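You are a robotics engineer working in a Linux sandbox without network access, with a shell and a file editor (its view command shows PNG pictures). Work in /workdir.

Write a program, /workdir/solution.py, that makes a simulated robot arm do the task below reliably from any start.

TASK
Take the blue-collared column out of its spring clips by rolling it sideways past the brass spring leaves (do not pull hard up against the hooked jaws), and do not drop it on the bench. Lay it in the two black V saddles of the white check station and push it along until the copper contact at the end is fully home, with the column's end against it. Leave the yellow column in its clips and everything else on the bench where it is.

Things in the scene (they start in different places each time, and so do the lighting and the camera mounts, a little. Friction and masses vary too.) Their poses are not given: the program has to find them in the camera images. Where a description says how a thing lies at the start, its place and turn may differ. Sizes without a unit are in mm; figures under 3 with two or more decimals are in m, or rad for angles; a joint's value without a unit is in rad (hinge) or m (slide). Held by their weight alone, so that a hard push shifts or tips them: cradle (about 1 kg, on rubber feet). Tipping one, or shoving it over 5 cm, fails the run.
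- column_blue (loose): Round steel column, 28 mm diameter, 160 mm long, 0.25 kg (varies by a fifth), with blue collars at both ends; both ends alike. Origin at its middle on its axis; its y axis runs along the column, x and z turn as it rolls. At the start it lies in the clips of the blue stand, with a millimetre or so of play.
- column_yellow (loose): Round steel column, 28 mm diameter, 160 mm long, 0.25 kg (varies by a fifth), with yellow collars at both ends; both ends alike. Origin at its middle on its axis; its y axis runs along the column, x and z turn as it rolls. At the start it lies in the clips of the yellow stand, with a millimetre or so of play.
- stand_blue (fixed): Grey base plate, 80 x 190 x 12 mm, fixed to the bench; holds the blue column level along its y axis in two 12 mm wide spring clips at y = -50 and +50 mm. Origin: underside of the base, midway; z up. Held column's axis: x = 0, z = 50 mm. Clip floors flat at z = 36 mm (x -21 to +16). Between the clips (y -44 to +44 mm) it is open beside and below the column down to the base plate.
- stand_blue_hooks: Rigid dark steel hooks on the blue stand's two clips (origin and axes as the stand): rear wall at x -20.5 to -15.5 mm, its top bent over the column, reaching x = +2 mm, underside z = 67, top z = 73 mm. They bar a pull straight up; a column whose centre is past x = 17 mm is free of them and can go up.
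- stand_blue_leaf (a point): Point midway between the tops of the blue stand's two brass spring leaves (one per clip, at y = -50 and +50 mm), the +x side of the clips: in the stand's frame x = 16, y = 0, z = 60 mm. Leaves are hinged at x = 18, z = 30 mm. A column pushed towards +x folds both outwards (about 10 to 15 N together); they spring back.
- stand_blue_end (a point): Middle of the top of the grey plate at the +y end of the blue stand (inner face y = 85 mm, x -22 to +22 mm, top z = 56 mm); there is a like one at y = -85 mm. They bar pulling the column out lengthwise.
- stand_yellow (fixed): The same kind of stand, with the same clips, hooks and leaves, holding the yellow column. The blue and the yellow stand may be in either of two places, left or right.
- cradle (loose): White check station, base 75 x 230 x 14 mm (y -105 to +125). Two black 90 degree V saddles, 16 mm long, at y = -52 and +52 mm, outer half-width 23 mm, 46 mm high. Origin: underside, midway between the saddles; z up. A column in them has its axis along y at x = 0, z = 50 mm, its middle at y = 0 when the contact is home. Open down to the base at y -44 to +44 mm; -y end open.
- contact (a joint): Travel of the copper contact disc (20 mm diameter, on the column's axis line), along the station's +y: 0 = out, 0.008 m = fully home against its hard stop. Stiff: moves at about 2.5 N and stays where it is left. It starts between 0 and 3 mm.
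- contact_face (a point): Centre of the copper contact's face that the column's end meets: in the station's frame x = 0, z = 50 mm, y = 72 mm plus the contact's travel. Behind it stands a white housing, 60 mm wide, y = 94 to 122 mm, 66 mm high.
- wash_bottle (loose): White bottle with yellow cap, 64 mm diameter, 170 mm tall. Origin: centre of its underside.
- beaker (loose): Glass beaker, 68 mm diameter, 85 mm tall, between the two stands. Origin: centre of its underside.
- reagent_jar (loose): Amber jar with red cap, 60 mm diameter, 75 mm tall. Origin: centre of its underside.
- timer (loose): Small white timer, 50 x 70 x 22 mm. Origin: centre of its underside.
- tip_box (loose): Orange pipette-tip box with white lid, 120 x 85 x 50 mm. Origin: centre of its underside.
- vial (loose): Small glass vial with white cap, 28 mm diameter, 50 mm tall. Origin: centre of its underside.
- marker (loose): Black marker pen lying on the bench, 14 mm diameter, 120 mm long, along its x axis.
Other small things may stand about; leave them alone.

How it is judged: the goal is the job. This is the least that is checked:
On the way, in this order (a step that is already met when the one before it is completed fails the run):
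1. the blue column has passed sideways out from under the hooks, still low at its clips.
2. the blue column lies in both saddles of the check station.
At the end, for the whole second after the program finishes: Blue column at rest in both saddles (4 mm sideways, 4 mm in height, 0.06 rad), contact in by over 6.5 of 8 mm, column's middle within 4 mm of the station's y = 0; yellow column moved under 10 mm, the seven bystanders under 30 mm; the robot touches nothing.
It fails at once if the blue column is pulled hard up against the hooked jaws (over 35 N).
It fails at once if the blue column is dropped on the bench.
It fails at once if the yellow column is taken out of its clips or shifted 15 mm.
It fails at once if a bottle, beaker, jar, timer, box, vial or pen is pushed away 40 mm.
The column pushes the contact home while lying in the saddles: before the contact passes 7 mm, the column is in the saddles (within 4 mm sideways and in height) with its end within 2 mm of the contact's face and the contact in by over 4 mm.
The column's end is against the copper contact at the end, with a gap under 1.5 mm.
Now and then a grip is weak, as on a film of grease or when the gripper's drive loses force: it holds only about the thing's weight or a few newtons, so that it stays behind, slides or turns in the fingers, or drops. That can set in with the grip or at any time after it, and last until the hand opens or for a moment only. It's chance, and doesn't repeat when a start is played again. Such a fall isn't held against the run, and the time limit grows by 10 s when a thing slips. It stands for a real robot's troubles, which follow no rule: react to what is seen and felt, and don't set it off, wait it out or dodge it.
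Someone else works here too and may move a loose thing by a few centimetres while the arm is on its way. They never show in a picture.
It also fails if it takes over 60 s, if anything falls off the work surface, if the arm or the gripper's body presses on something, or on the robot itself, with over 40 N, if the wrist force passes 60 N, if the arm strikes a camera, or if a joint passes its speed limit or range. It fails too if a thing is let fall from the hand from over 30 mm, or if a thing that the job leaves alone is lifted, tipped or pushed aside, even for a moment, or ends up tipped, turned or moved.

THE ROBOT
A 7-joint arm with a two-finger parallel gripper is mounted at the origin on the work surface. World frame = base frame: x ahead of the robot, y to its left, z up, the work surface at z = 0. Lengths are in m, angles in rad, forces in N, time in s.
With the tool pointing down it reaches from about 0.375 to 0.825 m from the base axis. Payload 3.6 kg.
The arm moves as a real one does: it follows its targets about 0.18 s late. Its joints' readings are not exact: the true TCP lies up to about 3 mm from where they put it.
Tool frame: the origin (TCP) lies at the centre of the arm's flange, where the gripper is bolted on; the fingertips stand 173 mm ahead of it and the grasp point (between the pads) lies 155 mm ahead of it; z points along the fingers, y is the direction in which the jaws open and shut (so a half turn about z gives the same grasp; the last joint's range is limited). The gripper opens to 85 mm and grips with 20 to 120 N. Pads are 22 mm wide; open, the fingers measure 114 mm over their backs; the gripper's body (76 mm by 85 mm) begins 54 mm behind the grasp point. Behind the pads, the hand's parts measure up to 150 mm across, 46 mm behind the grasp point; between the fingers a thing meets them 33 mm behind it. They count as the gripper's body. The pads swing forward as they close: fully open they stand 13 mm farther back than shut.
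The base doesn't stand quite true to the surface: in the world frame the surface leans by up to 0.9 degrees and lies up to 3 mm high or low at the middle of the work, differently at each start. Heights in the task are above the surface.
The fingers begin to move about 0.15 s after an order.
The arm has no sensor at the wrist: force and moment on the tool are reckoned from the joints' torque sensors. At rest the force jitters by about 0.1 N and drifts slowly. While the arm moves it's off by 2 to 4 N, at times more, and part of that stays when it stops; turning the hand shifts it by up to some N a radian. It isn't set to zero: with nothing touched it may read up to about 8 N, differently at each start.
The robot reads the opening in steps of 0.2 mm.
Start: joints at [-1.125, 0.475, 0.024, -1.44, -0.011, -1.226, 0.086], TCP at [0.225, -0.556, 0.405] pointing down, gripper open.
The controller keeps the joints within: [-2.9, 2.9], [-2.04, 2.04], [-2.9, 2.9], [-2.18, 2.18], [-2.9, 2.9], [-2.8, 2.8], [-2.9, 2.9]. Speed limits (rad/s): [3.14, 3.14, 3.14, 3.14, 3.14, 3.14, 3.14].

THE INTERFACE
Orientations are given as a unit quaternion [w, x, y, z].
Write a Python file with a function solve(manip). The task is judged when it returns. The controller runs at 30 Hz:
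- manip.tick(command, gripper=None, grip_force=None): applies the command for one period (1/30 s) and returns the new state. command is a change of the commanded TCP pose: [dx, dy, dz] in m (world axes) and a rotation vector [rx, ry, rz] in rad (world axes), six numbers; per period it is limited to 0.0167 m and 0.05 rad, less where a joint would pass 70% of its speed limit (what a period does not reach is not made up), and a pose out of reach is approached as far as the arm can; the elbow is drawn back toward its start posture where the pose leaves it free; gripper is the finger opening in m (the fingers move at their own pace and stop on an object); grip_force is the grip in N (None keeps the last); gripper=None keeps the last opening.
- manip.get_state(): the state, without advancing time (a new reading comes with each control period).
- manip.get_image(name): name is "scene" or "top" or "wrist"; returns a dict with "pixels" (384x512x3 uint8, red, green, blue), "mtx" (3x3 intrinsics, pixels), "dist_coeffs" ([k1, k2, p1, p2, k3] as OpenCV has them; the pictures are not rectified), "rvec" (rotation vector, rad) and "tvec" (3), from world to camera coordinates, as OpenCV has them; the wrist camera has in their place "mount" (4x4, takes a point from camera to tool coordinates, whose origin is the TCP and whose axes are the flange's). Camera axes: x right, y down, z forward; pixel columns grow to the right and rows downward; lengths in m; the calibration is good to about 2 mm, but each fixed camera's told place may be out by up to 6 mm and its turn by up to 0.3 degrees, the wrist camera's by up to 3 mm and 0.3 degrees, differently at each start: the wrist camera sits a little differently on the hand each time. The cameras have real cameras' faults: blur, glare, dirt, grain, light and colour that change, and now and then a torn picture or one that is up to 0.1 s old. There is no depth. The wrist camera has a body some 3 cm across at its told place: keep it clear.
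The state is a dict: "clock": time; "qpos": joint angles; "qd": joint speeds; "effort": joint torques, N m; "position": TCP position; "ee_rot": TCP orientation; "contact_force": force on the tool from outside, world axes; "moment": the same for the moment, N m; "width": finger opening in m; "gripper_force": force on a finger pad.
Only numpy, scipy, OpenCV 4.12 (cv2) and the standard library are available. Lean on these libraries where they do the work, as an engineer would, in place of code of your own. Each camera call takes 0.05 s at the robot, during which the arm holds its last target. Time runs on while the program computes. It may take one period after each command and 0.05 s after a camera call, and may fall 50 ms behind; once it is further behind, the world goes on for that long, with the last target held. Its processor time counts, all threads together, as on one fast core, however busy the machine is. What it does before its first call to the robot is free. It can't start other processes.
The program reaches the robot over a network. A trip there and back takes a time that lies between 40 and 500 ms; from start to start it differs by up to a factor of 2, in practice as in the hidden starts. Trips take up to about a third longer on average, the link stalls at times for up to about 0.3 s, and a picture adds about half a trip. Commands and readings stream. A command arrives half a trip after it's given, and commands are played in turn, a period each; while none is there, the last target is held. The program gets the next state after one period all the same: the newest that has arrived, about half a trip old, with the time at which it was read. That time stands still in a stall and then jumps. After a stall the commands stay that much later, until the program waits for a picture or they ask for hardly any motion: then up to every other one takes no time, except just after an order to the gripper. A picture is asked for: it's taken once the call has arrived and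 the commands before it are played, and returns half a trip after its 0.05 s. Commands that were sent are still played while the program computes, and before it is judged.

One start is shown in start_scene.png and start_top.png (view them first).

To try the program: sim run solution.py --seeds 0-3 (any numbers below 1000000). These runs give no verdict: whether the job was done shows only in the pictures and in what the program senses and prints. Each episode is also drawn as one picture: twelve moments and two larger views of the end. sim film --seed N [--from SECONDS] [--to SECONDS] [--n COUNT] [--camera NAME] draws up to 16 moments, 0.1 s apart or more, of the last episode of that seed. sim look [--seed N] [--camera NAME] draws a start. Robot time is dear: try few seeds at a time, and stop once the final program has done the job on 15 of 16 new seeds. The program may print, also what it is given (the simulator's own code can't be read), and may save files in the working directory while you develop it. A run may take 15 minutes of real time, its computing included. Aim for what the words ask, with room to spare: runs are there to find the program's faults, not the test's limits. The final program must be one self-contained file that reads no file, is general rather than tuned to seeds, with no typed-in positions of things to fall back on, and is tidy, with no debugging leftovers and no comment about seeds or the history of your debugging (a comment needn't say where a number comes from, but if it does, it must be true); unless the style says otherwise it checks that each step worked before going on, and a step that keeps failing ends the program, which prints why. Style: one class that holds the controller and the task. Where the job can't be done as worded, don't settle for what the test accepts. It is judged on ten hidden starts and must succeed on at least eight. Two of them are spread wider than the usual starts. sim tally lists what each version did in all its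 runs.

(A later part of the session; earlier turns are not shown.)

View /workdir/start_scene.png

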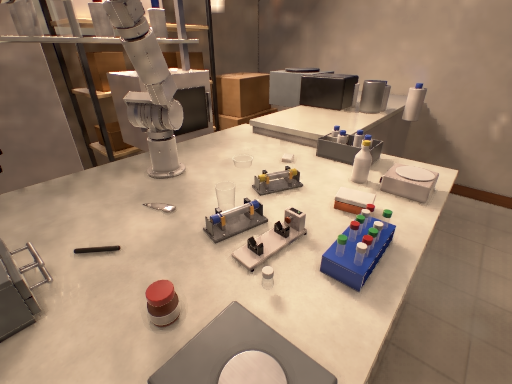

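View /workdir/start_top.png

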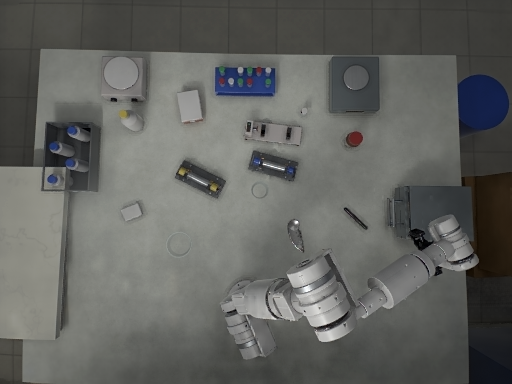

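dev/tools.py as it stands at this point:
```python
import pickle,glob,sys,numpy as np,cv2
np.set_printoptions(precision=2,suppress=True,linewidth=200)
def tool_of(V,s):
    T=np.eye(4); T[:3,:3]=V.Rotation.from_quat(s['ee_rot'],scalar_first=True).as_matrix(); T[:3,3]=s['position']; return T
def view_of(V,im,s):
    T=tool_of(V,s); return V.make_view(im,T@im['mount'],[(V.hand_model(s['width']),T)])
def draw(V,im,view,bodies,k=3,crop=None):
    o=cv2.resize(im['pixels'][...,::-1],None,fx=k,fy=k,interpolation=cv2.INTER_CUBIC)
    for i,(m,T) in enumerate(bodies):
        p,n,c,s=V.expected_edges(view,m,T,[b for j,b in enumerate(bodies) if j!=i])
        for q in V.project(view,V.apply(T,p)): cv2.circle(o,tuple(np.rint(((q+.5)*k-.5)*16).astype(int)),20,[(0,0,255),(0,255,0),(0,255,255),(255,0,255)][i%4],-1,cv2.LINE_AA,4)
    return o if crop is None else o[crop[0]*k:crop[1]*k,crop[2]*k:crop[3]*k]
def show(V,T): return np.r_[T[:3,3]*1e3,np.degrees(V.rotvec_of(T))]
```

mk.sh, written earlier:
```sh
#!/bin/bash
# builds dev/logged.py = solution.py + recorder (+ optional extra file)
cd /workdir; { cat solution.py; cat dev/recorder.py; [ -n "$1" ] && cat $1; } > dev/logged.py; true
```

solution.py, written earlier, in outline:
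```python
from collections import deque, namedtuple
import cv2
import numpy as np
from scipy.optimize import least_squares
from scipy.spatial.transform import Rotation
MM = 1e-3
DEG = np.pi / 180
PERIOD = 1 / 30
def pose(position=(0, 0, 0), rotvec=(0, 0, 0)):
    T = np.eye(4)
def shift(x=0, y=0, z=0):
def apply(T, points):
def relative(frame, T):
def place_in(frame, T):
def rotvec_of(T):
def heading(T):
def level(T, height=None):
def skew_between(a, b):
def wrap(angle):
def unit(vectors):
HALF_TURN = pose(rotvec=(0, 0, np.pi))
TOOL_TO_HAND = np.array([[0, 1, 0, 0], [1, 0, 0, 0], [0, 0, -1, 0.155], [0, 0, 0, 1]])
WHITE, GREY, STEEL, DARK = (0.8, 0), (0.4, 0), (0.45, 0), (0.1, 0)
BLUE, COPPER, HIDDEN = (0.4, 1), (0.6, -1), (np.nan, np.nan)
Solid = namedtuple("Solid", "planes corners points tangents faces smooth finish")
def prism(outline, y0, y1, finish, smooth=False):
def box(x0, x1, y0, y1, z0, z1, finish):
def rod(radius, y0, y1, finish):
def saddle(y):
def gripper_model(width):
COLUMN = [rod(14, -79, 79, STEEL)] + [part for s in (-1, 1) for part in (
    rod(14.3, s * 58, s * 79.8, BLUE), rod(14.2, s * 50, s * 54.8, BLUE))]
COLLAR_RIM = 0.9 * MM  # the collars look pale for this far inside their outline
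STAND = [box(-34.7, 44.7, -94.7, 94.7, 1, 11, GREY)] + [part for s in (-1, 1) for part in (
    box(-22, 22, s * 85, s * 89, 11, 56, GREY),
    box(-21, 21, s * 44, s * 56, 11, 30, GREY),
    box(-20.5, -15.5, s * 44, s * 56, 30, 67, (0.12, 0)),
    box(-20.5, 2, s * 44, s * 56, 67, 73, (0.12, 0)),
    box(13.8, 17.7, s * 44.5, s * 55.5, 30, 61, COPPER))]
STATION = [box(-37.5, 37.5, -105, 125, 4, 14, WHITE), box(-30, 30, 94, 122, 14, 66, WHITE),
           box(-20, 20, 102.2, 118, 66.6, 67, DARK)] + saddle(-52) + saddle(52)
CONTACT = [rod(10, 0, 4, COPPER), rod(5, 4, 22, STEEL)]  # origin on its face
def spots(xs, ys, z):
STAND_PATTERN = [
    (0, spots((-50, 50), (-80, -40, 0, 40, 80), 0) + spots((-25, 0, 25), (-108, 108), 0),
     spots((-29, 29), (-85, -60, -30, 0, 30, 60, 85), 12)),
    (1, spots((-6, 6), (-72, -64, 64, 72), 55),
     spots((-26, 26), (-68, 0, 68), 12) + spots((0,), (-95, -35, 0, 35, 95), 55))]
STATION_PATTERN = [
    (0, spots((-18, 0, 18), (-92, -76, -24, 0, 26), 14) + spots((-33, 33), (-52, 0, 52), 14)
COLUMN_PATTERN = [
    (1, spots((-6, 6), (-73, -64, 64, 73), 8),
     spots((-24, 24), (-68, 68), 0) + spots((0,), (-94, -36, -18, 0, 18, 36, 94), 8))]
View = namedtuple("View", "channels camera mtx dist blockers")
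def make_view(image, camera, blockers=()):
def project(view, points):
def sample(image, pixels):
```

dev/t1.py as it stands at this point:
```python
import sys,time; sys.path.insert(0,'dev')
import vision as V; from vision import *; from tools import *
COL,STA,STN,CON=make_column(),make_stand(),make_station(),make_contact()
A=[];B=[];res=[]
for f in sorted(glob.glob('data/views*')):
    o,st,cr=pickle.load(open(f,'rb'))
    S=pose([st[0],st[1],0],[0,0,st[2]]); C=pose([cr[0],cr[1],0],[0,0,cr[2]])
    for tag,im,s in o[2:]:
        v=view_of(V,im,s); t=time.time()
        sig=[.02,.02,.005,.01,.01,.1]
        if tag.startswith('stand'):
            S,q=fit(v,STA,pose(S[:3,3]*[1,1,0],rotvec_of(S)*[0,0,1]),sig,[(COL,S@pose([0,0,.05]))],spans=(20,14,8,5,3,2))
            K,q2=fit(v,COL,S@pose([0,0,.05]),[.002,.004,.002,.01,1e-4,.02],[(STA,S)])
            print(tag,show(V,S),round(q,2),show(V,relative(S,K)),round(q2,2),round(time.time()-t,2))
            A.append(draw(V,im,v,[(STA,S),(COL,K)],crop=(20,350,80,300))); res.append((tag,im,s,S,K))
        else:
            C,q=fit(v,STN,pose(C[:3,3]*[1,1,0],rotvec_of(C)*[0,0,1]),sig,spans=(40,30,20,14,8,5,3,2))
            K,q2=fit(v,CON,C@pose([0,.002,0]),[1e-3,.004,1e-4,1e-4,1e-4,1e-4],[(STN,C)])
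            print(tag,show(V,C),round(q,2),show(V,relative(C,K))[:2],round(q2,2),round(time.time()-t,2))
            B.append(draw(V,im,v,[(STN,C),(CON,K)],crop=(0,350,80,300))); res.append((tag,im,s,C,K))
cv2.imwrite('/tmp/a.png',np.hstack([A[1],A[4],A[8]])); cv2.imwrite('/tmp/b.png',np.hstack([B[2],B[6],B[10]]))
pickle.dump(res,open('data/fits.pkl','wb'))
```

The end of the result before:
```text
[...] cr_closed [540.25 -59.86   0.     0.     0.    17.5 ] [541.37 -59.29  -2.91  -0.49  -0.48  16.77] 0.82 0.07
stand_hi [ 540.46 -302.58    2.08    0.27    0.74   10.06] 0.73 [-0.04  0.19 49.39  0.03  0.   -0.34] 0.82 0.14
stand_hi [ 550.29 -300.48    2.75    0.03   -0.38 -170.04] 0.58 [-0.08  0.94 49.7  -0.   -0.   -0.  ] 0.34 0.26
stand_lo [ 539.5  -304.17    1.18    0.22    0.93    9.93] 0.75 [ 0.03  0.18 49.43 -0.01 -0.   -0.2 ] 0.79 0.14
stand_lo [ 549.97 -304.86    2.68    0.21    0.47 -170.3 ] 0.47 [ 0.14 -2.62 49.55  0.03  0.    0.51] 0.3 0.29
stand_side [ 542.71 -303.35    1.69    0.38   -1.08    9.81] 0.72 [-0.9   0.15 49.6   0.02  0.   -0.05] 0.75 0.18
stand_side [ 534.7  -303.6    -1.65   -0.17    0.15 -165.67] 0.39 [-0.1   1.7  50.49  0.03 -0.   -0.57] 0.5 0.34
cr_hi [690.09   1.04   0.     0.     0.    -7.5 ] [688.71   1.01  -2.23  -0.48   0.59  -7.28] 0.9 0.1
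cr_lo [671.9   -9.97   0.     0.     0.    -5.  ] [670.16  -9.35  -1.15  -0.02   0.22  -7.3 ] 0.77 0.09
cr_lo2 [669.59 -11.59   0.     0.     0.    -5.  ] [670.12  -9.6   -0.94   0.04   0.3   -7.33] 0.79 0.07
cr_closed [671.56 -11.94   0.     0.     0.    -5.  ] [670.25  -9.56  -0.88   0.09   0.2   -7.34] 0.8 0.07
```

```bash
cd /workdir; dev/mk.sh; time sim run dev/logged.py --seeds 0
```

```text
seed 0: stopped at 60.00 s: out of time (60.0 s, 1.33 s of it while the program computed)
  peaks (forces smoothed over 0.04 s; joint_speed as a share of its limit): {'wrist_N': 19.63, 'joint_speed': 0.21}
  printed:
      4.2 s  station fit 0.93
      7.2 s  stand fit 0.76 0.76
      9.1 s  pick fit 0.78 [ 0.3  1.5 49.1] err [-3. -3. -0.]
     12.0 s  held fit 0.74 [1.4 2.5 0.1] [-0.1  0.2  0.1]
     13.7 s  held fit 0.74 [-0.6  2.5  0.7] [-0.3  0.2 -0.2]
     13.7 s  unclip True 17.1 50.3 [-17.6  -1.4   9.9] w 0.0263 60.0
     14.5 s  held fit 0.75 [-0.7  2.4  0.7] [-0.5  0.2 -0.3]
     14.5 s  unclip True 21.6 50.7 [-14.5  -1.8   7.1] w 0.0263 59.8
     19.3 s  held fit 0.73 [0.5 2.4 0.2] [-0.4  0.2  0.5]
     19.3 s  station fit 0.84 [ 1.7 -1.   0.4] [ 0.  0. -0.]
     20.6 s  held fit 0.75 [0.4 2.4 0.1] [-0.4  0.2  0.5]
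     20.6 s  station fit 0.81 [-0.4  0.9  0.5] [ 0.  -0.  -0.1]
     22.4 s  near seat [-2.6 -2.4  5.5] [-2.8 -3.8 -4.9]
     23.6 s  at seat [-0.4 -2.6  1.5] [ 2.  -6.3  4.8]
     25.8 s  station fit 0.87 [ 0.4 -0.5  0.2] [0.  0.  0.2]
     25.8 s  seat fit 0.68 0.69 -0.2 -16.5 48.8 0.1 travel 0.2
     27.9 s  push from [-0.5 -5.3  4.8]
     30.5 s  pushed True [ 2.1 -9.4  3.2] [ -1.4 -10.3  50.9]
     32.3 s  station fit 0.83 [-1.4  0.2 -0. ] [ 0.  -0.  -0.2]
     32.3 s  seat fit 0.68 0.76 -0.4 -8.7 47.7 0.9 travel 0.1
     34.2 s  push from [-0.5 -4.8  5.9]
     35.9 s  pushed True [ -0.3 -10.7   3.2] [ -1.5 -11.   50.8]
     37.5 s  station fit 0.84 [-1.5  0.1  0.1] [ 0.   0.  -0.2]
     37.5 s  seat fit 0.43 0.03 -0.3 0.6 49.3 0.2 travel 8.6
     38.0 s  station fit 0.83 [-0.1 -0.1 -0.2] [-0.  0. -0.]
     38.0 s  seat fit 0.43 0.01 -0.3 0.4 49.1 0.1 travel 8.5
     38.0 s  the column is not where it should be: looking for it
     41.3 s  column fit 0.86
     42.3 s  column fit 0.86
     46.1 s  push from [ 1.  -5.7  1.6]
     47.5 s  pushed True [ 0.7 -8.   2.5] [-1.1 -8.8 50.7]
     49.1 s  station fit 0.83 [-1.1  0.   0. ] [-0.  -0.  -0.1]
     49.1 s  seat fit 0.39 0.04 -0.3 0.5 49.3 0.1 travel 8.5
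     49.7 s  station fit 0.82 [-0.  0. -0.] [ 0. -0. -0.]
     49.7 s  seat fit 0.42 0.04 -0.3 0.6 49.3 0.2 travel 8.6
     49.7 s  the column is not where it should be: looking for it
     53.1 s  column fit 0.84
     54.0 s  column fit 0.86
     57.8 s  push from [ 0.7 -6.8  3.3]
     59.2 s  pushed True [ 1.  -7.1  1.8] [-1.  -9.  50.7]
    /workdir/data/run_21479915.pkl trip 0.067
seed 0 drawn, picture: /workdir/pics/film_5_0.png
1 run

real	2m50.801s
user	0m0.037s
sys	0m0.013s
```

```bash
cd /workdir; cat > dev/plot.py <<'E'
import sys; sys.path[:0]=['dev','.']
import solution as V; from solution import *; from tools import *
ticks,pics=pickle.load(open(sys.argv[1],'rb')); t0,t1=map(float,sys.argv[2:4]) if len(sys.argv)>2 else (0,99)
ticks=[k for k in ticks if t0<=k[2]['clock']<=t1]
t=np.array([k[2]['clock'] for k in ticks]); H=np.array([tool_of(V,k[2])@TOOL_TO_HAND for k in ticks]); G=np.array([k[3] for k in ticks])
def panel(ys,name,lim=None):
    W,Hh=1800,230; o=np.full((Hh,W,3),255,np.uint8); ys=np.array(ys); lo,hi=lim or (ys.min()-1e-6,ys.max()+1e-6)
    X=lambda x:(60+(x-t[0])/(t[-1]-t[0])*(W-70)); Y=lambda y:Hh-10-(np.clip(y,lo,hi)-lo)/(hi-lo)*(Hh-30)
    for s in range(int(t[0])+1,int(t[-1])+1): cv2.line(o,(int(X(s)),0),(int(X(s)),Hh),(225,)*3); cv2.putText(o,str(s),(int(X(s)),Hh-2),0,.4,0)
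    for v in np.linspace(lo,hi,7): cv2.line(o,(60,int(Y(v))),(W,int(Y(v))),(225,)*3); cv2.putText(o,f'{v:.2f}',(0,int(Y(v))),0,.4,0)
    for y,c in zip(ys.T,[(0,0,255),(0,160,0),(255,0,0),(0,160,200),(200,0,200),(160,160,0),(0,0,0)]): cv2.polylines(o,[np.c_[X(t),Y(y)].astype(np.int32)],False,c,1,cv2.LINE_AA)
    cv2.putText(o,name,(70,14),0,.5,0); return o
g=lambda n:np.array([k[2][n] for k in ticks])
cv2.imwrite('/tmp/a.png',np.vstack([panel((G[:,:3,3]-G[-1,:3,3])*1e3,'target'),panel([place_in(a,b) for a,b in zip(G,H)],'err',(-12,12)),panel([rotvec_of(relative(a,b))/DEG for a,b in zip(G,H)],'rot err',(-1.5,1.5)),panel(np.einsum('nji,nj->ni',H[:,:3,:3],g('contact_force')),'force (hand axes)'),panel(np.c_[g('width')*1e3,g('gripper_force')],'grip'),panel(g('qd'),'qd',(-.09,.09))]))
E
python3 dev/plot.py data/run_21479915.pkl 0 40
```

View /tmp/a.png

View /workdir/pics/film_5_0.png

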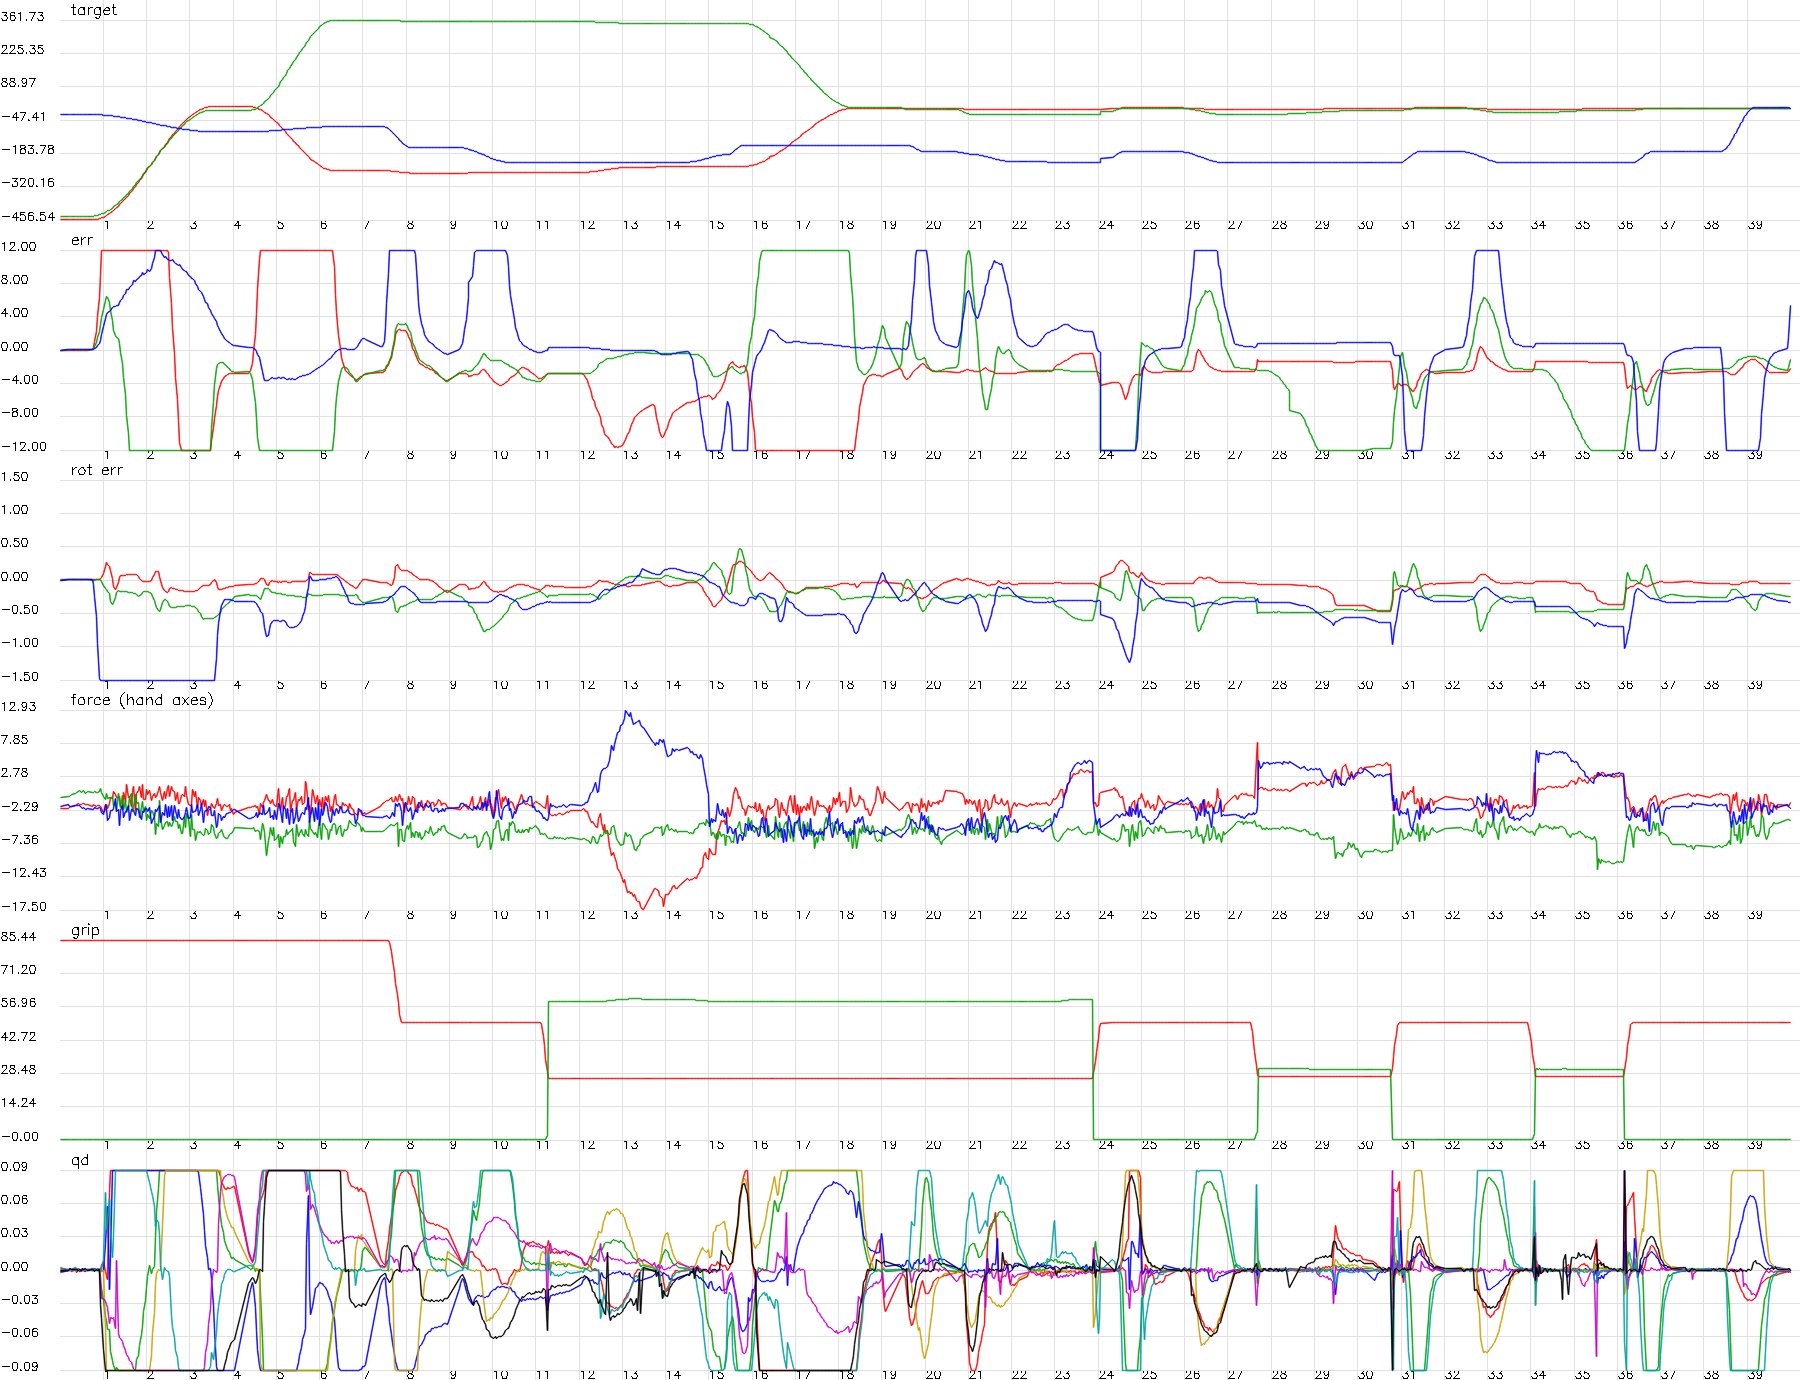

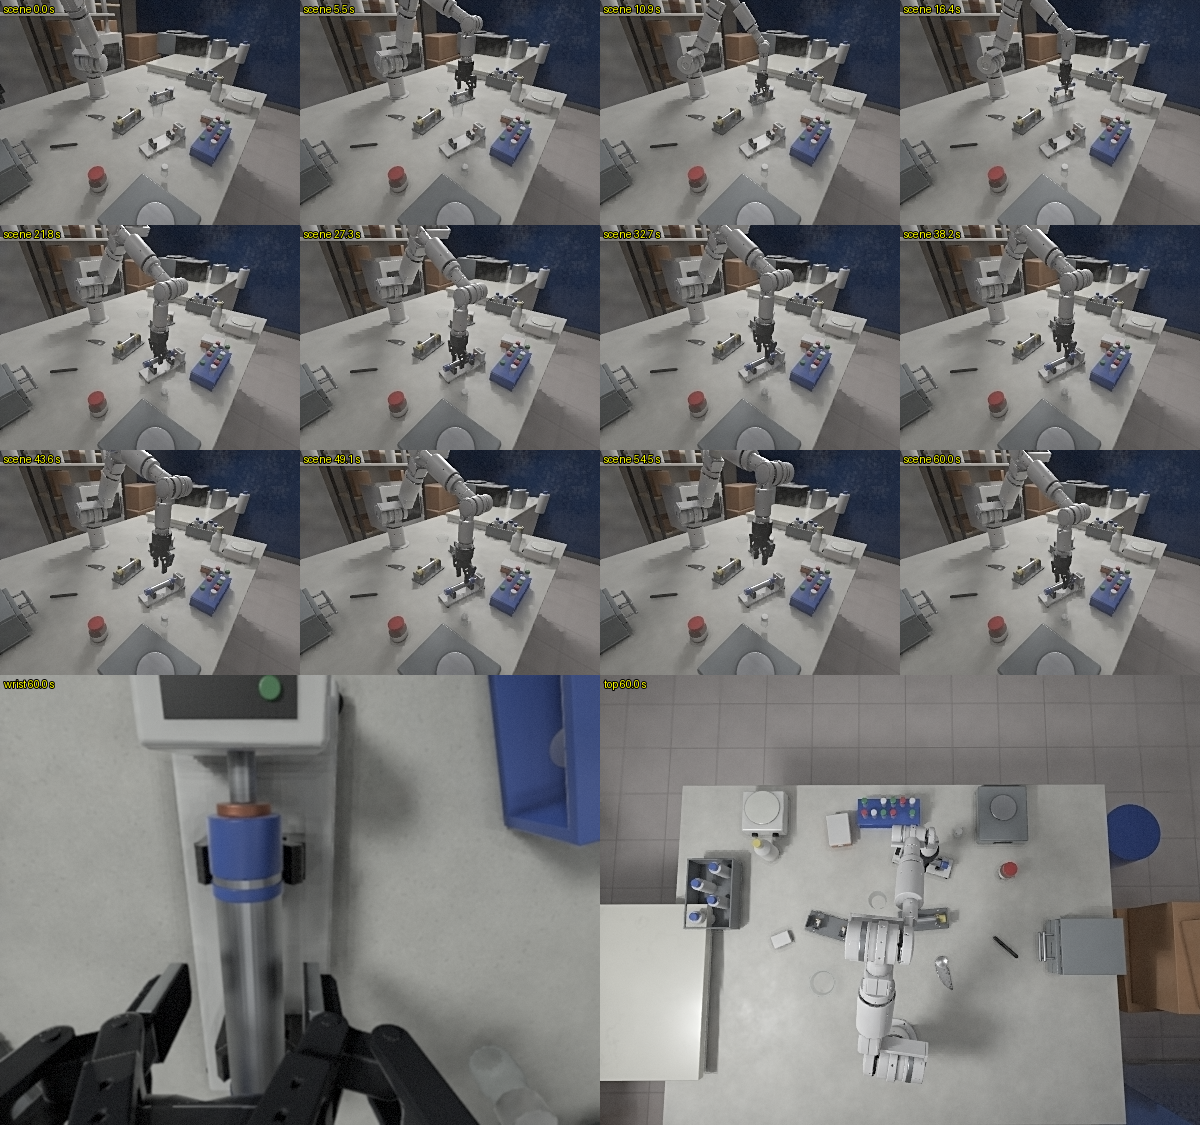

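```bash
cd /workdir; cat > dev/dump.py <<'E'
import sys; sys.path[:0]=['dev','.']
import solution as V; from solution import *; from tools import *
ticks,pics=pickle.load(open(sys.argv[1],'rb')); t0,t1=map(float,sys.argv[2:4]); n=int(sys.argv[4]) if len(sys.argv)>4 else 3
ticks=[k for k in ticks if t0<=k[2]['clock']<=t1]; G0=ticks[0][3]; s0=ticks[0][2]
for c,k,s,G in ticks[::n]:
    H=tool_of(V,s)@TOOL_TO_HAND
    print(f"{s['clock']:.2f}",place_in(G0,G).round(1),place_in(G0,H).round(1),'F',(s['contact_force']@H[:3,:3]).round(1),'M',(s['moment']@H[:3,:3]).round(2),'dq',((s['qpos']-s0['qpos'])*1e3).round(1),'tau',(s['effort']-s0['effort']).round(1),f"{s['width']*1e3:.1f} {s['gripper_force']:.0f}")
E
python3 dev/dump.py data/run_21479915.pkl 27.2 31.3; echo; python3 dev/dump.py data/run_21479915.pkl 33.7 36.5;  echo; python3 dev/dump.py data/run_21479915.pkl 11.9 15.2
```

```text
27.22 [ 0. -0.  0.] [-2.6 -2.1  0.6] F [-0.6 -4.1 -3.1] M [-0.73 -0.03  0.19] dq [0. 0. 0. 0. 0. 0. 0.] tau [0. 0. 0. 0. 0. 0. 0.] 50.0 0
27.32 [ 0. -0.  0.] [-2.6 -2.2  0.5] F [ 0.2 -4.  -3.3] M [-0.76 -0.16  0.2 ] dq [-0.   0.2 -0.1 -0.1 -0.   0.3 -0.2] tau [ 0.1 -0.1  0.1 -0.2  0.1 -0.2 -0. ] 50.0 0
27.43 [ 0. -0.  0.] [-2.6 -2.2  0.4] F [ 0.3 -4.1 -3.1] M [-0.76 -0.16  0.18] dq [-0.1  0.2 -0.1 -0.2 -0.   0.4 -0.2] tau [ 0.1  0.2  0.1 -0.4  0.1 -0.3 -0. ] 50.0 0
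27.52 [ 0. -0.  0.] [-2.6 -2.3  0.4] F [-0.1 -4.1 -2.9] M [-0.75 -0.11  0.19] dq [-0.1  0.3 -0.1 -0.2  0.   0.5 -0.3] tau [ 0.1  0.3  0.1 -0.3  0.1 -0.2 -0. ] 50.0 0
27.62 [ 0. -0.  0.] [-2.6 -2.3  0.3] F [-0.5 -3.9 -3. ] M [-0.73 -0.06  0.19] dq [-0.2  0.3 -0.2 -0.2  0.   0.5 -0.3] tau [-0.   0.2 -0.  -0.2  0.  -0.1 -0. ] 37.9 0
27.72 [ 0. -0.  0.] [-1.4 -2.5  0.8] F [ 0.9 -4.6  5.3] M [-0.83 -0.15  0.26] dq [-0.2  0.1 -0.3  0.3 -1.1  3.3  0.5] tau [ 0.7  0.3  0.9 -0.1  1.  -1.7  0. ] 27.1 30
27.82 [ 0. -0.  0.] [-1.4 -2.5  0.8] F [ 0.9 -5.1  4.9] M [-0.89 -0.31  0.3 ] dq [-0.2  0.  -0.3  0.2 -1.1  3.4  0.5] tau [ 1.1  0.2  1.2  0.3  1.1 -1.7  0.1] 27.1 30
27.93 [-0.  0.  0.] [-1.4 -2.5  0.8] F [ 0.7 -5.2  4.9] M [-0.9  -0.28  0.29] dq [-0.2  0.  -0.3  0.2 -1.1  3.4  0.5] tau [ 1.   0.2  1.1  0.3  1.1 -1.6  0.1] 27.1 30
28.02 [-0.   0.2  0. ] [-1.4 -2.5  0.8] F [ 0.9 -5.1  4.8] M [-0.9  -0.29  0.29] dq [-0.2  0.  -0.3  0.2 -1.1  3.4  0.5] tau [ 1.1  0.3  1.1  0.3  1.1 -1.6  0.1] 27.1 30
28.12 [0.  0.5 0. ] [-1.4 -2.5  0.8] F [ 0.6 -5.1  4.9] M [-0.9  -0.29  0.29] dq [-0.2  0.  -0.3  0.2 -1.1  3.4  0.5] tau [ 1.3  0.3  1.1  0.3  1.1 -1.6  0.1] 27.1 30
28.23 [0.  1.1 0. ] [-1.4 -2.5  0.8] F [ 0.8 -5.1  4.9] M [-0.9  -0.27  0.29] dq [-0.2  0.  -0.3  0.2 -1.1  3.4  0.5] tau [ 2.2  0.4  1.1  0.5  1.1 -1.6  0.2] 27.1 30
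28.32 [-0.   1.7  0. ] [-1.4 -2.5  0.8] F [ 0.9 -5.2  4.9] M [-0.9  -0.27  0.29] dq [-0.2  0.  -0.3  0.2 -1.1  3.4  0.5] tau [ 3.3  0.6  1.1  0.6  1.1 -1.6  0.3] 27.1 30
28.42 [-0.   2.5  0. ] [-1.4 -2.5  0.8] F [ 0.5 -4.9  5.1] M [-0.9  -0.28  0.3 ] dq [-0.2  0.  -0.3  0.2 -1.1  3.4  0.5] tau [ 4.7  0.8  1.1  0.8  1.1 -1.7  0.3] 27.1 30
28.42 [0.  3.4 0. ] [-1.4 -2.5  0.8] F [ 0.5 -4.9  5.1] M [-0.9  -0.28  0.3 ] dq [-0.2  0.  -0.3  0.2 -1.1  3.4  0.5] tau [ 4.7  0.8  1.1  0.8  1.1 -1.7  0.3] 27.1 30
28.42 [0.  4.4 0. ] [-1.4 -2.5  0.8] F [ 0.5 -4.9  5.1] M [-0.9  -0.28  0.3 ] dq [-0.2  0.  -0.3  0.2 -1.1  3.4  0.5] tau [ 4.7  0.8  1.1  0.8  1.1 -1.7  0.3] 27.1 30
28.73 [-0.   5.5  0. ] [-1.4 -2.5  0.8] F [ 1.7 -5.5  4.2] M [-0.97 -0.47  0.31] dq [ 0.2  0.  -0.6  0.2 -1.1  3.4  1.4] tau [ 6.1  1.3  1.3  1.1  1.  -2.   0.4] 27.1 30
28.82 [0.  6.6 0. ] [-1.4 -2.5  0.8] F [ 1.3 -5.6  3.8] M [-0.99 -0.44  0.31] dq [ 0.2  0.1 -0.7  0.2 -1.2  3.4  1.6] tau [ 6.3  1.3  1.4  1.4  0.9 -1.9  0.4] 27.1 30
28.93 [0.  7.8 0. ] [-1.4 -2.5  0.8] F [ 1.8 -6.   4. ] M [-1.03 -0.45  0.35] dq [ 0.3  0.1 -0.8  0.2 -1.2  3.4  2.2] tau [ 6.4  1.9  1.6  1.6  1.  -1.9  0.4] 27.1 30
29.02 [0. 9. 0.] [-1.4 -2.5  0.8] F [ 1.7 -5.8  4. ] M [-1.05 -0.47  0.38] dq [ 0.3  0.1 -0.8  0.2 -1.2  3.4  3.1] tau [ 6.4  2.3  1.6  2.   1.  -2.   0.4] 27.1 30
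29.12 [ 0.  10.2  0. ] [-1.4 -2.5  0.8] F [ 1.6 -6.4  4. ] M [-1.14 -0.41  0.43] dq [ 0.5  0.1 -0.8  0.2 -1.6  3.4  4.3] tau [ 6.7  2.9  2.   2.5  1.3 -2.   0.5] 27.1 30
29.23 [ 0.  11.3  0. ] [-1.4 -2.5  0.8] F [ 1.7 -6.8  2.7] M [-1.15 -0.5   0.48] dq [ 0.7  0.1 -0.8  0.2 -2.2  3.3  5.6] tau [ 6.8  3.1  2.1  3.2  1.3 -2.1  0.6] 27.1 30
29.32 [ 0.  12.5  0. ] [-1.4 -2.5  0.8] F [ 2.3 -6.5  2.3] M [-1.15 -0.56  0.5 ] dq [ 0.9  0.1 -0.8  0.2 -2.8  3.1  6.9] tau [ 6.8  3.6  2.   3.6  1.3 -2.2  0.6] 27.1 30
29.42 [ 0.  13.5  0. ] [-1.4 -2.5  0.8] F [ 3.2 -6.5  1.1] M [-1.13 -0.71  0.52] dq [ 1.2  0.1 -0.8  0.2 -3.7  2.9  8.7] tau [ 6.9  4.6  2.3  4.5  1.6 -2.4  0.6] 27.1 30
29.52 [-0.  14.5  0. ] [-1.5 -1.7  0.9] F [ 2.7 -8.8  2.4] M [-1.52 -0.6   0.45] dq [ 3.9  0.5 -1.4  0.6 -6.5  1.8 11.8] tau [ 8.8  4.2  3.4  5.5  2.3 -2.1  0.5] 27.1 30
29.62 [ 0.  15.4  0. ] [-1.5 -0.1  0.9] F [ 3.2 -9.   1.4] M [-1.56 -0.78  0.43] dq [ 6.3  0.8 -1.5  1.1 -6.6  1.6 13.5] tau [ 8.5  3.4  3.3  5.5  2.2 -2.4  0.5] 27.1 30
29.73 [ 0.  16.2 -0. ] [-1.5  1.4  0.9] F [ 4.6 -8.3  1.8] M [-1.46 -0.97  0.39] dq [ 8.4  1.  -1.5  1.5 -6.6  1.5 15.3] tau [ 8.5  3.8  3.1  4.8  2.2 -2.8  0.5] 27.1 30
29.82 [ 0.  16.9  0. ] [-1.5  2.4  0.9] F [ 2.8 -7.4  2.3] M [-1.31 -0.68  0.37] dq [ 9.9  1.1 -1.5  1.9 -6.6  1.3 16.7] tau [ 7.8  3.8  2.6  5.4  1.8 -2.3  0.4] 27.1 30
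29.92 [-0.  17.4  0. ] [-1.4  3.5  0.9] F [ 2.7 -7.8  2.8] M [-1.37 -0.6   0.39] dq [11.5  1.3 -1.5  2.2 -6.6  1.1 18.3] tau [ 8.   4.1  2.9  5.4  1.9 -2.2  0.5] 27.1 30
30.02 [ 0.  17.8  0. ] [-1.4  4.5  0.9] F [ 3.9 -8.5  3.5] M [-1.49 -0.81  0.4 ] dq [12.9  1.4 -1.5  2.6 -6.6  0.9 19.7] tau [ 8.7  4.8  3.5  4.6  2.2 -2.5  0.5] 27.1 30
30.12 [ 0.  17.9  0. ] [-1.4  5.3  0.9] F [ 3.8 -9.   3.4] M [-1.54 -0.75  0.43] dq [14.   1.6 -1.5  2.8 -6.6  0.7 20.9] tau [ 8.8  4.8  3.7  4.8  2.2 -2.4  0.5] 27.1 30
30.15 [ 0. 18.  0.] [-1.4  5.6  0.9] F [ 4.2 -8.7  4.1] M [-1.44 -0.81  0.39] dq [14.4  1.6 -1.5  2.9 -6.6  0.7 21.3] tau [ 8.5  5.2  3.4  4.3  2.1 -2.6  0.5] 27.1 30
30.15 [ 0. 18.  0.] [-1.4  5.6  0.9] F [ 4.2 -8.7  4.1] M [-1.44 -0.81  0.39] dq [14.4  1.6 -1.5  2.9 -6.6  0.7 21.3] tau [ 8.5  5.2  3.4  4.3  2.1 -2.6  0.5] 27.1 30
30.43 [ 0. 18.  0.] [-1.4  6.1  0.9] F [ 4.6 -8.4  3. ] M [-1.44 -0.9   0.44] dq [16.8  2.  -3.2  3.4 -6.6  0.6 23.4] tau [ 8.5  4.6  3.4  4.5  2.  -2.8  0.5] 27.1 30
30.52 [ 0. 18.  0.] [-1.4  6.1  0.9] F [ 4.7 -8.6  3. ] M [-1.45 -0.92  0.44] dq [17.1  2.  -3.6  3.4 -6.6  0.5 23.7] tau [ 8.6  4.7  3.5  4.4  2.1 -2.8  0.5] 27.1 30
30.62 [ 0. 18.  0.] [-1.4  6.1  0.9] F [ 4.6 -8.6  3. ] M [-1.44 -0.92  0.45] dq [17.2  2.  -3.7  3.4 -6.6  0.5 23.8] tau [ 8.6  4.7  3.6  4.4  2.  -2.8  0.5] 27.1 30
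30.72 [ 0. 18.  0.] [-1.4  6.1  0.9] F [ 4.5 -8.4  3.1] M [-1.43 -0.91  0.44] dq [17.2  2.  -3.7  3.4 -6.6  0.5 23.9] tau [ 8.5  4.7  3.6  4.4  2.  -2.8  0.5] 27.1 30
30.82 [ 0. 18.  0.] [-4.4  9.3 -0.4] F [-2.3 -3.  -0.1] M [-0.77  0.32  0.29] dq [17.6  3.  -0.8  3.  -0.2 -6.5 26.4] tau [ 7.5 -0.6  3.4  4.8  1.4 -0.9  0.3] 35.4 0
30.92 [ 0. 18.  0.] [-4.  13.7 -0.7] F [-2.2 -7.6 -1.9] M [-1.27  0.3   0.36] dq [24.1  3.4 -1.   2.9 -0.4 -3.4 26.4] tau [ 7.2  0.8  6.   7.4  1.9 -0.4  0.3] 48.8 0
31.02 [ 0.  18.4  2.5] [-4.2 18.1 -0.7] F [ 0.5 -5.9 -2.8] M [-1.11 -0.17  0.3 ] dq [29.6  3.4 -0.1  3.  -0.3 -2.7 26.4] tau [ 4.9  0.8  5.   7.7  2.  -1.3  0.1] 50.0 0
31.12 [ 0.  20.4 13.1] [-4.2 17.7 -0.7] F [-0.2 -6.5 -2.9] M [-1.11 -0.04  0.3 ] dq [29.1  3.4 -0.2  3.  -0.3 -2.8 26.3] tau [ 6.5 -3.7  5.5  9.6  1.9 -1.3  0.1] 50.0 0
31.23 [ 0.  23.1 27.3] [-4.6 18.1  0.4] F [ 0.7 -6.3 -4.7] M [-1.15 -0.28  0.28] dq [29.5  3.2  0.2  6.1 -0.3 -9.8 26.3] tau [  6.9 -29.6   5.7  10.    2.   -1.7   0.3] 50.0 0

33.71 [0. 0. 0.] [-2.5 -2.2  0.6] F [-1.5 -5.1 -3.6] M [-0.91  0.1   0.26] dq [0. 0. 0. 0. 0. 0. 0.] tau [0. 0. 0. 0. 0. 0. 0.] 50.0 0
33.81 [0. 0. 0.] [-2.5 -2.3  0.5] F [-1.9 -4.9 -3.3] M [-0.88  0.18  0.26] dq [ 0.   0.1 -0.  -0.1  0.   0.3 -0.1] tau [-0.1  0.3 -0.   0.  -0.   0.1  0. ] 50.0 0
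33.91 [0. 0. 0.] [-2.6 -2.3  0.4] F [-1.6 -5.5 -2.8] M [-0.98  0.2   0.29] dq [-0.   0.2 -0.1 -0.2  0.   0.3 -0.1] tau [ 0.2  0.6  0.3 -0.1  0.1  0.2  0. ] 50.0 0
34.01 [0. 0. 0.] [-2.6 -2.3  0.4] F [-1.7 -5.6 -3.2] M [-0.97  0.18  0.28] dq [-0.   0.2 -0.1 -0.2  0.   0.4 -0.1] tau [ 0.3  0.4  0.3 -0.   0.1  0.2  0. ] 41.7 0
34.11 [0. 0. 0.] [-1.3 -2.4  0.8] F [-1.7 -5.7  4.9] M [-1.02  0.04  0.26] dq [-0.3 -0.1 -0.2  0.3 -0.1  3.3  0.9] tau [ 0.8  1.3  0.5 -0.6  0.2 -1.6  0. ] 27.1 30
34.20 [0. 0. 0.] [-1.4 -2.4  0.7] F [ 0.9 -4.3  6.5] M [-0.78 -0.26  0.28] dq [-0.2 -0.  -0.3  0.2 -0.1  3.3  1. ] tau [ 0.3  1.4  0.6 -0.7  0.2 -1.9  0. ] 27.1 30
34.31 [0. 0. 0.] [-1.4 -2.4  0.7] F [ 0.9 -4.8  6.3] M [-0.85 -0.28  0.28] dq [-0.2 -0.  -0.3  0.2 -0.1  3.3  1. ] tau [ 0.4  1.4  0.6 -0.7  0.2 -1.9  0. ] 27.1 30
34.41 [-0.   0.3  0. ] [-1.4 -2.4  0.7] F [ 1.3 -4.8  6.2] M [-0.89 -0.33  0.28] dq [-0.1 -0.  -0.4  0.2 -0.1  3.3  1. ] tau [ 0.5  1.5  0.7 -0.8  0.3 -2.   0. ] 27.1 30
34.51 [-0.   0.9  0. ] [-1.4 -2.4  0.7] F [ 1.2 -5.2  6.4] M [-0.89 -0.3   0.29] dq [-0.2 -0.1 -0.3  0.2 -0.1  3.3  1. ] tau [ 1.1  1.7  0.8 -0.8  0.3 -1.9  0.1] 27.1 30
34.61 [0.  1.7 0. ] [-1.4 -2.4  0.7] F [ 1.1 -5.   6.4] M [-0.88 -0.3   0.28] dq [-0.2 -0.  -0.3  0.2 -0.1  3.3  1. ] tau [ 2.3  1.9  0.7 -0.6  0.3 -2.   0.2] 27.1 30
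34.70 [0.  2.7 0. ] [-1.4 -2.4  0.7] F [ 1.2 -4.8  6.5] M [-0.86 -0.3   0.28] dq [-0.1 -0.  -0.3  0.2 -0.1  3.3  1. ] tau [ 3.9  2.3  0.7 -0.3  0.2 -2.   0.3] 27.1 30
34.81 [0.  3.8 0. ] [-1.4 -2.4  0.7] F [ 1.5 -5.2  6.5] M [-0.92 -0.32  0.29] dq [-0.1 -0.  -0.4  0.2 -0.2  3.3  1.1] tau [ 5.7  2.8  0.8  0.1  0.3 -2.1  0.3] 27.1 30
34.91 [0.  4.9 0. ] [-1.4 -2.4  0.8] F [ 2.  -6.4  5.5] M [-1.13 -0.45  0.3 ] dq [ 0.3 -0.  -0.7  0.2 -0.2  3.4  1.3] tau [ 6.2  3.2  1.5  0.7  0.3 -2.3  0.3] 27.1 30
35.01 [-0.   6.1  0. ] [-1.4 -2.4  0.8] F [ 2. -6.  5.] M [-1.05 -0.45  0.33] dq [ 0.3 -0.  -0.7  0.2 -0.3  3.4  2.5] tau [ 5.9  3.4  1.2  1.4  0.1 -2.4  0.4] 27.1 30
35.11 [0.  7.2 0. ] [-1.4 -2.4  0.8] F [ 2.6 -5.6  4.5] M [-1.01 -0.58  0.36] dq [ 0.3 -0.  -0.7  0.2 -0.3  3.3  3.7] tau [ 5.8  4.   1.2  1.9  0.1 -2.6  0.4] 27.1 30
35.20 [0.  8.2 0. ] [-1.4 -2.4  0.8] F [ 2.  -5.9  3.7] M [-1.04 -0.53  0.42] dq [ 0.6  0.  -0.7  0.2 -1.1  3.2  5.1] tau [ 5.9  4.3  1.3  2.8  0.1 -2.5  0.4] 27.1 30
35.31 [-0.   9.1  0. ] [-1.4 -2.4  0.8] F [ 1.8 -6.3  2.9] M [-1.09 -0.52  0.44] dq [ 1.1  0.  -0.7  0.2 -2.5  3.   6.7] tau [ 6.   5.   1.5  3.6  0.1 -2.4  0.5] 27.1 30
35.40 [-0.   9.8  0. ] [-1.4 -2.4  0.8] F [ 2.6 -6.7  2.1] M [-1.16 -0.63  0.48] dq [ 1.2  0.1 -0.7  0.2 -3.   2.9  7.9] tau [ 6.3  5.4  1.8  4.   0.2 -2.6  0.5] 27.1 30
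35.51 [-0.  10.1  0. ] [-1.4 -2.4  0.8] F [ 2.8 -7.1  2.6] M [-1.22 -0.63  0.48] dq [ 1.9  0.3 -0.7  0.4 -4.8  2.3 10. ] tau [ 7.4  4.8  2.4  4.6  0.6 -2.6  0.5] 27.1 30
35.61 [ 0.  10.2  0. ] [-1.5 -2.3  0.8] F [  3.1 -10.4   2.9] M [-1.77 -0.68  0.53] dq [ 3.   0.6 -1.6  0.7 -5.3  2.  10.7] tau [ 8.7  5.   3.7  4.6  0.7 -2.5  0.6] 27.1 30
35.71 [ 0.  10.2  0. ] [-1.5 -2.3  0.8] F [  3.1 -10.1   2.9] M [-1.7  -0.68  0.54] dq [ 3.5  0.7 -2.2  0.8 -5.3  1.9 11.2] tau [ 8.7  5.   3.5  4.6  0.6 -2.5  0.6] 27.1 30
35.81 [ 0.  10.2  0. ] [-1.5 -2.3  0.8] F [  3.  -10.1   3.1] M [-1.75 -0.64  0.57] dq [ 3.7  0.7 -2.5  0.9 -5.3  1.9 11.5] tau [ 8.9  4.9  3.6  4.8  0.7 -2.4  0.6] 27.1 30
35.90 [ 0.  10.2  0. ] [-1.5 -2.3  0.8] F [  2.7 -10.4   3.3] M [-1.75 -0.61  0.57] dq [ 3.8  0.7 -2.5  0.9 -5.3  1.8 11.6] tau [ 9.   5.   3.7  4.8  0.7 -2.4  0.6] 27.1 30
36.01 [ 0.  10.2  0. ] [-1.5 -2.3  0.8] F [  2.8 -10.2   3.3] M [-1.76 -0.62  0.57] dq [ 3.8  0.8 -2.6  0.9 -5.3  1.8 11.6] tau [ 9.   5.1  3.7  4.7  0.7 -2.4  0.6] 27.1 30
36.11 [ 0.  10.2  0. ] [-1.5 -2.3  0.8] F [  2.9 -10.3   3.3] M [-1.74 -0.63  0.57] dq [ 3.8  0.8 -2.6  0.9 -5.3  1.8 11.6] tau [ 9.   5.1  3.7  4.7  0.7 -2.4  0.6] 27.1 30
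36.21 [ 0.  10.2  0. ] [-4.2  0.2 -0.4] F [-0.6 -6.6 -3.4] M [-1.02 -0.02  0.25] dq [ 4.8  1.7 -1.4  0.4  0.9 -4.  14. ] tau [ 5.7 -2.2  3.3  5.2 -0.2 -1.6  0.2] 35.4 0
36.31 [ 0.  10.2  0. ] [-4.3  4.2 -0.8] F [-2.6 -4.9 -3.8] M [-0.87  0.29  0.26] dq [10.4  2.2 -1.2  0.4  1.  -2.9 14. ] tau [ 5.2 -0.4  3.9  8.3 -0.5 -0.9  0.2] 49.3 0
36.41 [-0.  10.7  2.5] [-4.7  8.9 -0.8] F [-2.1 -5.8 -3.2] M [-1.04  0.17  0.3 ] dq [17.1  2.3 -1.1  0.4  1.  -2.7 13.9] tau [ 3.   0.3  4.6  9.5 -0.1 -1.   0.2] 50.0 0

12.05 [ 0. -0. -0.] [-2.8 -2.8  0.3] F [-2.4 -6.8 -1.6] M [-1.2   0.2   0.33] dq [0. 0. 0. 0. 0. 0. 0.] tau [0. 0. 0. 0. 0. 0. 0.] 26.3 59
12.16 [ 0.5 -0.   0. ] [-2.8 -2.8  0.3] F [-2.5 -6.8 -1.2] M [-1.24  0.22  0.32] dq [ 0.6  0.2 -0.8  0.2  0.7  0.  -0.7] tau [ 0.   0.2  0.1  0.1  0.   0.1 -0. ] 26.3 59
12.26 [ 1.9 -0.   0. ] [-2.8 -2.8  0.3] F [-3.9 -7.4  0.2] M [-1.32  0.52  0.31] dq [ 1.1  0.3 -1.6  0.4  1.6  0.  -1.5] tau [-0.4  0.6 -0.3  0.7 -0.2  0.2 -0. ] 26.3 59
12.36 [ 4.  -0.   0.1] [-2.2 -2.4  0.3] F [-4.4 -6.5  1.5] M [-1.13  0.69  0.3 ] dq [ 1.2  1.1 -2.5  1.9  2.6  0.  -3.3] tau [-2.   1.4 -0.8  0.1 -0.4 -0.1 -0. ] 26.3 59
12.46 [ 6.5 -0.   0.2] [-1.  -1.7  0.3] F [-3.6 -6.9  0.5] M [-1.24  0.47  0.3 ] dq [ 1.2  2.6 -3.8  4.7  3.4  0.  -6.2] tau [-5.7  0.9 -0.2  0.2 -0.1 -1.2 -0. ] 26.3 59
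12.56 [ 9.4 -0.   0.2] [-0.1 -1.4  0.3] F [-5.5 -6.   4. ] M [-1.07  0.83  0.24] dq [  0.2   4.4  -4.3   8.4   4.9  -3.  -10.3] tau [-6.8  2.3 -1.2 -0.2 -0.4 -1.  -0.1] 26.3 59
12.66 [12.3 -0.   0.3] [ 2.  -1.1  0.3] F [-5.4 -5.7  4.3] M [-1.08  0.91  0.25] dq [ -2.4   6.8  -5.   13.2   5.8  -5.6 -14.4] tau [-6.7  2.  -1.2 -0.2 -0.4 -1.  -0.1] 26.3 59
12.76 [15.2 -0.   0.3] [ 3.9 -1.   0.3] F [-9.1 -5.   7.5] M [-0.88  1.56  0.2 ] dq [ -5.6   9.4  -5.3  18.3   7.   -9.5 -18.7] tau [-8.2  3.3 -2.6  0.  -1.  -0.5 -0.1] 26.3 60
12.86 [17.7 -0.   0.4] [ 6.1 -0.9  0.4] F [-10.3  -6.7   9. ] M [-1.18  1.76  0.27] dq [ -9.   12.   -5.6  23.7   8.  -13.1 -23.5] tau [-8.1  3.4 -2.2  0.9 -0.9  0.  -0.1] 26.3 60
12.96 [19.8 -0.   0.5] [ 8.2 -0.7  0.4] F [-12.   -7.7  10.5] M [-1.37  2.09  0.33] dq [-12.4  14.6  -5.8  29.1   8.9 -16.7 -28.1] tau [-8.4  3.5 -2.4  1.9 -0.9  0.7 -0. ] 26.3 60
13.06 [21.2 -0.   0.5] [10.2 -0.6  0.4] F [-12.8  -6.4  11.7] M [-1.13  2.23  0.26] dq [-15.4  17.   -6.1  34.    9.7 -19.9 -32.3] tau [-9.1  4.2 -3.   1.2 -1.2  0.5 -0.1] 26.3 60
13.16 [21.7 -0.   0.5] [11.9 -0.5  0.5] F [-14.7  -5.9  11.9] M [-1.04  2.54  0.25] dq [-17.7  19.   -6.5  38.   10.4 -22.4 -35.8] tau [-9.9  3.9 -3.9  1.7 -1.5  0.7 -0.1] 26.3 60
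13.26 [21.7 -0.   0.5] [13.2 -0.4  0.5] F [-15.5  -7.6  10.7] M [-1.35  2.64  0.35] dq [-19.1  20.5  -7.2  41.   11.1 -23.9 -38.7] tau [-9.7  2.9 -3.6  3.1 -1.4  1.3  0. ] 26.3 60
13.36 [21.7 -0.   0.5] [14.  -0.3  0.5] F [-16.3  -7.8  11.2] M [-1.4   2.8   0.38] dq [-19.5  21.5  -8.2  42.6  11.8 -24.6 -41.7] tau [-9.7  3.  -3.6  3.5 -1.5  1.6  0. ] 26.3 60
13.46 [21.7 -0.   0.5] [14.4 -0.3  0.5] F [-17.4  -6.5  10.3] M [-1.14  2.98  0.36] dq [-19.5  22.   -9.1  43.5  12.6 -24.8 -45. ] tau [-9.1  2.7 -4.7  3.5 -1.9  1.5  0. ] 26.3 60
13.73 [21.9 -0.   0.5] [15.2 -0.4  0.5] F [-14.3  -5.    7.9] M [-0.93  2.43  0.34] dq [-19.5  22.8 -11.2  44.9  14.7 -24.7 -47. ] tau [-6.   2.  -4.4  2.2 -1.6  0.9  0. ] 26.3 60
13.82 [24.4 -0.   0.8] [15.3 -0.5  0.5] F [-14.5  -4.9   7.7] M [-0.9   2.44  0.34] dq [-19.5  22.9 -11.4  45.1  15.  -24.7 -47.3] tau [-6.3  2.1 -4.6  2.3 -1.6  0.8 -0. ] 26.3 60
13.93 [26.1 -0.   1. ] [15.6 -0.5  0.4] F [-15.7  -6.1   8. ] M [-1.13  2.67  0.35] dq [-19.5  23.6 -12.   46.2  15.2 -25.7 -48.6] tau [-10.6   2.   -4.5   3.6  -1.7   1.1   0. ] 26.3 60
14.03 [26.1 -0.   1. ] [16.8 -0.5  0.4] F [-15.1  -4.5   5.9] M [-0.83  2.53  0.25] dq [-21.   25.2 -12.3  49.2  15.4 -27.9 -51.2] tau [-10.5   1.   -5.    2.9  -1.9   0.6  -0.1] 26.3 60
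14.13 [26.1 -0.   1. ] [18.1 -0.5  0.5] F [-14.4  -5.1   6.1] M [-0.95  2.44  0.28] dq [-22.4  26.5 -13.   52.   15.5 -29.2 -53.3] tau [-10.    1.1  -4.5   2.8  -1.7   0.6  -0. ] 26.3 60
14.22 [26.1 -0.   1. ] [18.8 -0.4  0.6] F [-14.2  -5.2   7. ] M [-0.96  2.42  0.3 ] dq [-22.7  27.  -13.8  53.3  15.8 -29.8 -54.5] tau [-9.9  1.5 -4.3  2.6 -1.6  0.6 -0. ] 26.3 60
14.51 [26.1 -0.   1. ] [19.8 -0.5  0.8] F [-12.7  -5.6   7.2] M [-1.03  2.17  0.34] dq [-22.7  27.6 -15.8  54.9  17.4 -30.  -56.5] tau [-6.9  1.7 -3.6  2.1 -1.3  0.5  0. ] 26.3 60
14.62 [26.1 -0.   2. ] [19.9 -0.5  0.9] F [-12.9  -5.9   6.7] M [-1.06  2.18  0.37] dq [-22.7  27.7 -16.1  55.1  17.7 -30.  -56.8] tau [-6.8  1.3 -3.7  2.4 -1.3  0.5  0. ] 26.3 60
14.72 [26.  -0.   4.8] [20.  -0.6  1. ] F [-12.7  -5.1   6.1] M [-0.9   2.13  0.32] dq [-22.7  27.7 -16.5  55.4  17.9 -30.3 -57. ] tau [-6.3 -2.3 -4.1  2.1 -1.4  0.3 -0. ] 26.3 60
14.81 [25.9  0.   8.8] [20.2 -0.7  1.3] F [-11.2  -4.3   6.2] M [-0.78  1.91  0.33] dq [-22.7  27.7 -17.   56.5  18.1 -32.3 -57.3] tau [ -4.8 -12.1  -3.9   1.2  -1.2  -0.1  -0. ] 26.3 60
14.92 [25.8  0.1 13.5] [20.3 -1.3  2.3] F [-8.8 -4.6  2.7] M [-0.8   1.43  0.33] dq [-22.7  26.9 -18.1  58.5  18.2 -37.8 -57.4] tau [ -2.7 -22.   -3.3   1.1  -0.9  -0.7  -0. ] 26.3 60
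15.02 [25.8  0.1 18.5] [20.3 -2.2  5. ] F [-8.1 -4.1 -4.8] M [-0.7   1.34  0.27] dq [-22.8  22.4 -19.6  60.3  18.1 -46.  -57.4] tau [ -2.1 -23.   -3.2   1.8  -1.2  -1.   -0. ] 26.3 59
15.12 [25.7  0.2 23.2] [19.8 -3.   8.6] F [-9.1 -5.7 -3.7] M [-1.01  1.5   0.33] dq [-22.3  16.4 -20.9  62.1  18.1 -56.3 -57.4] tau [ -2.4 -24.6  -3.3   3.9  -1.5  -0.3   0.1] 26.3 59
```

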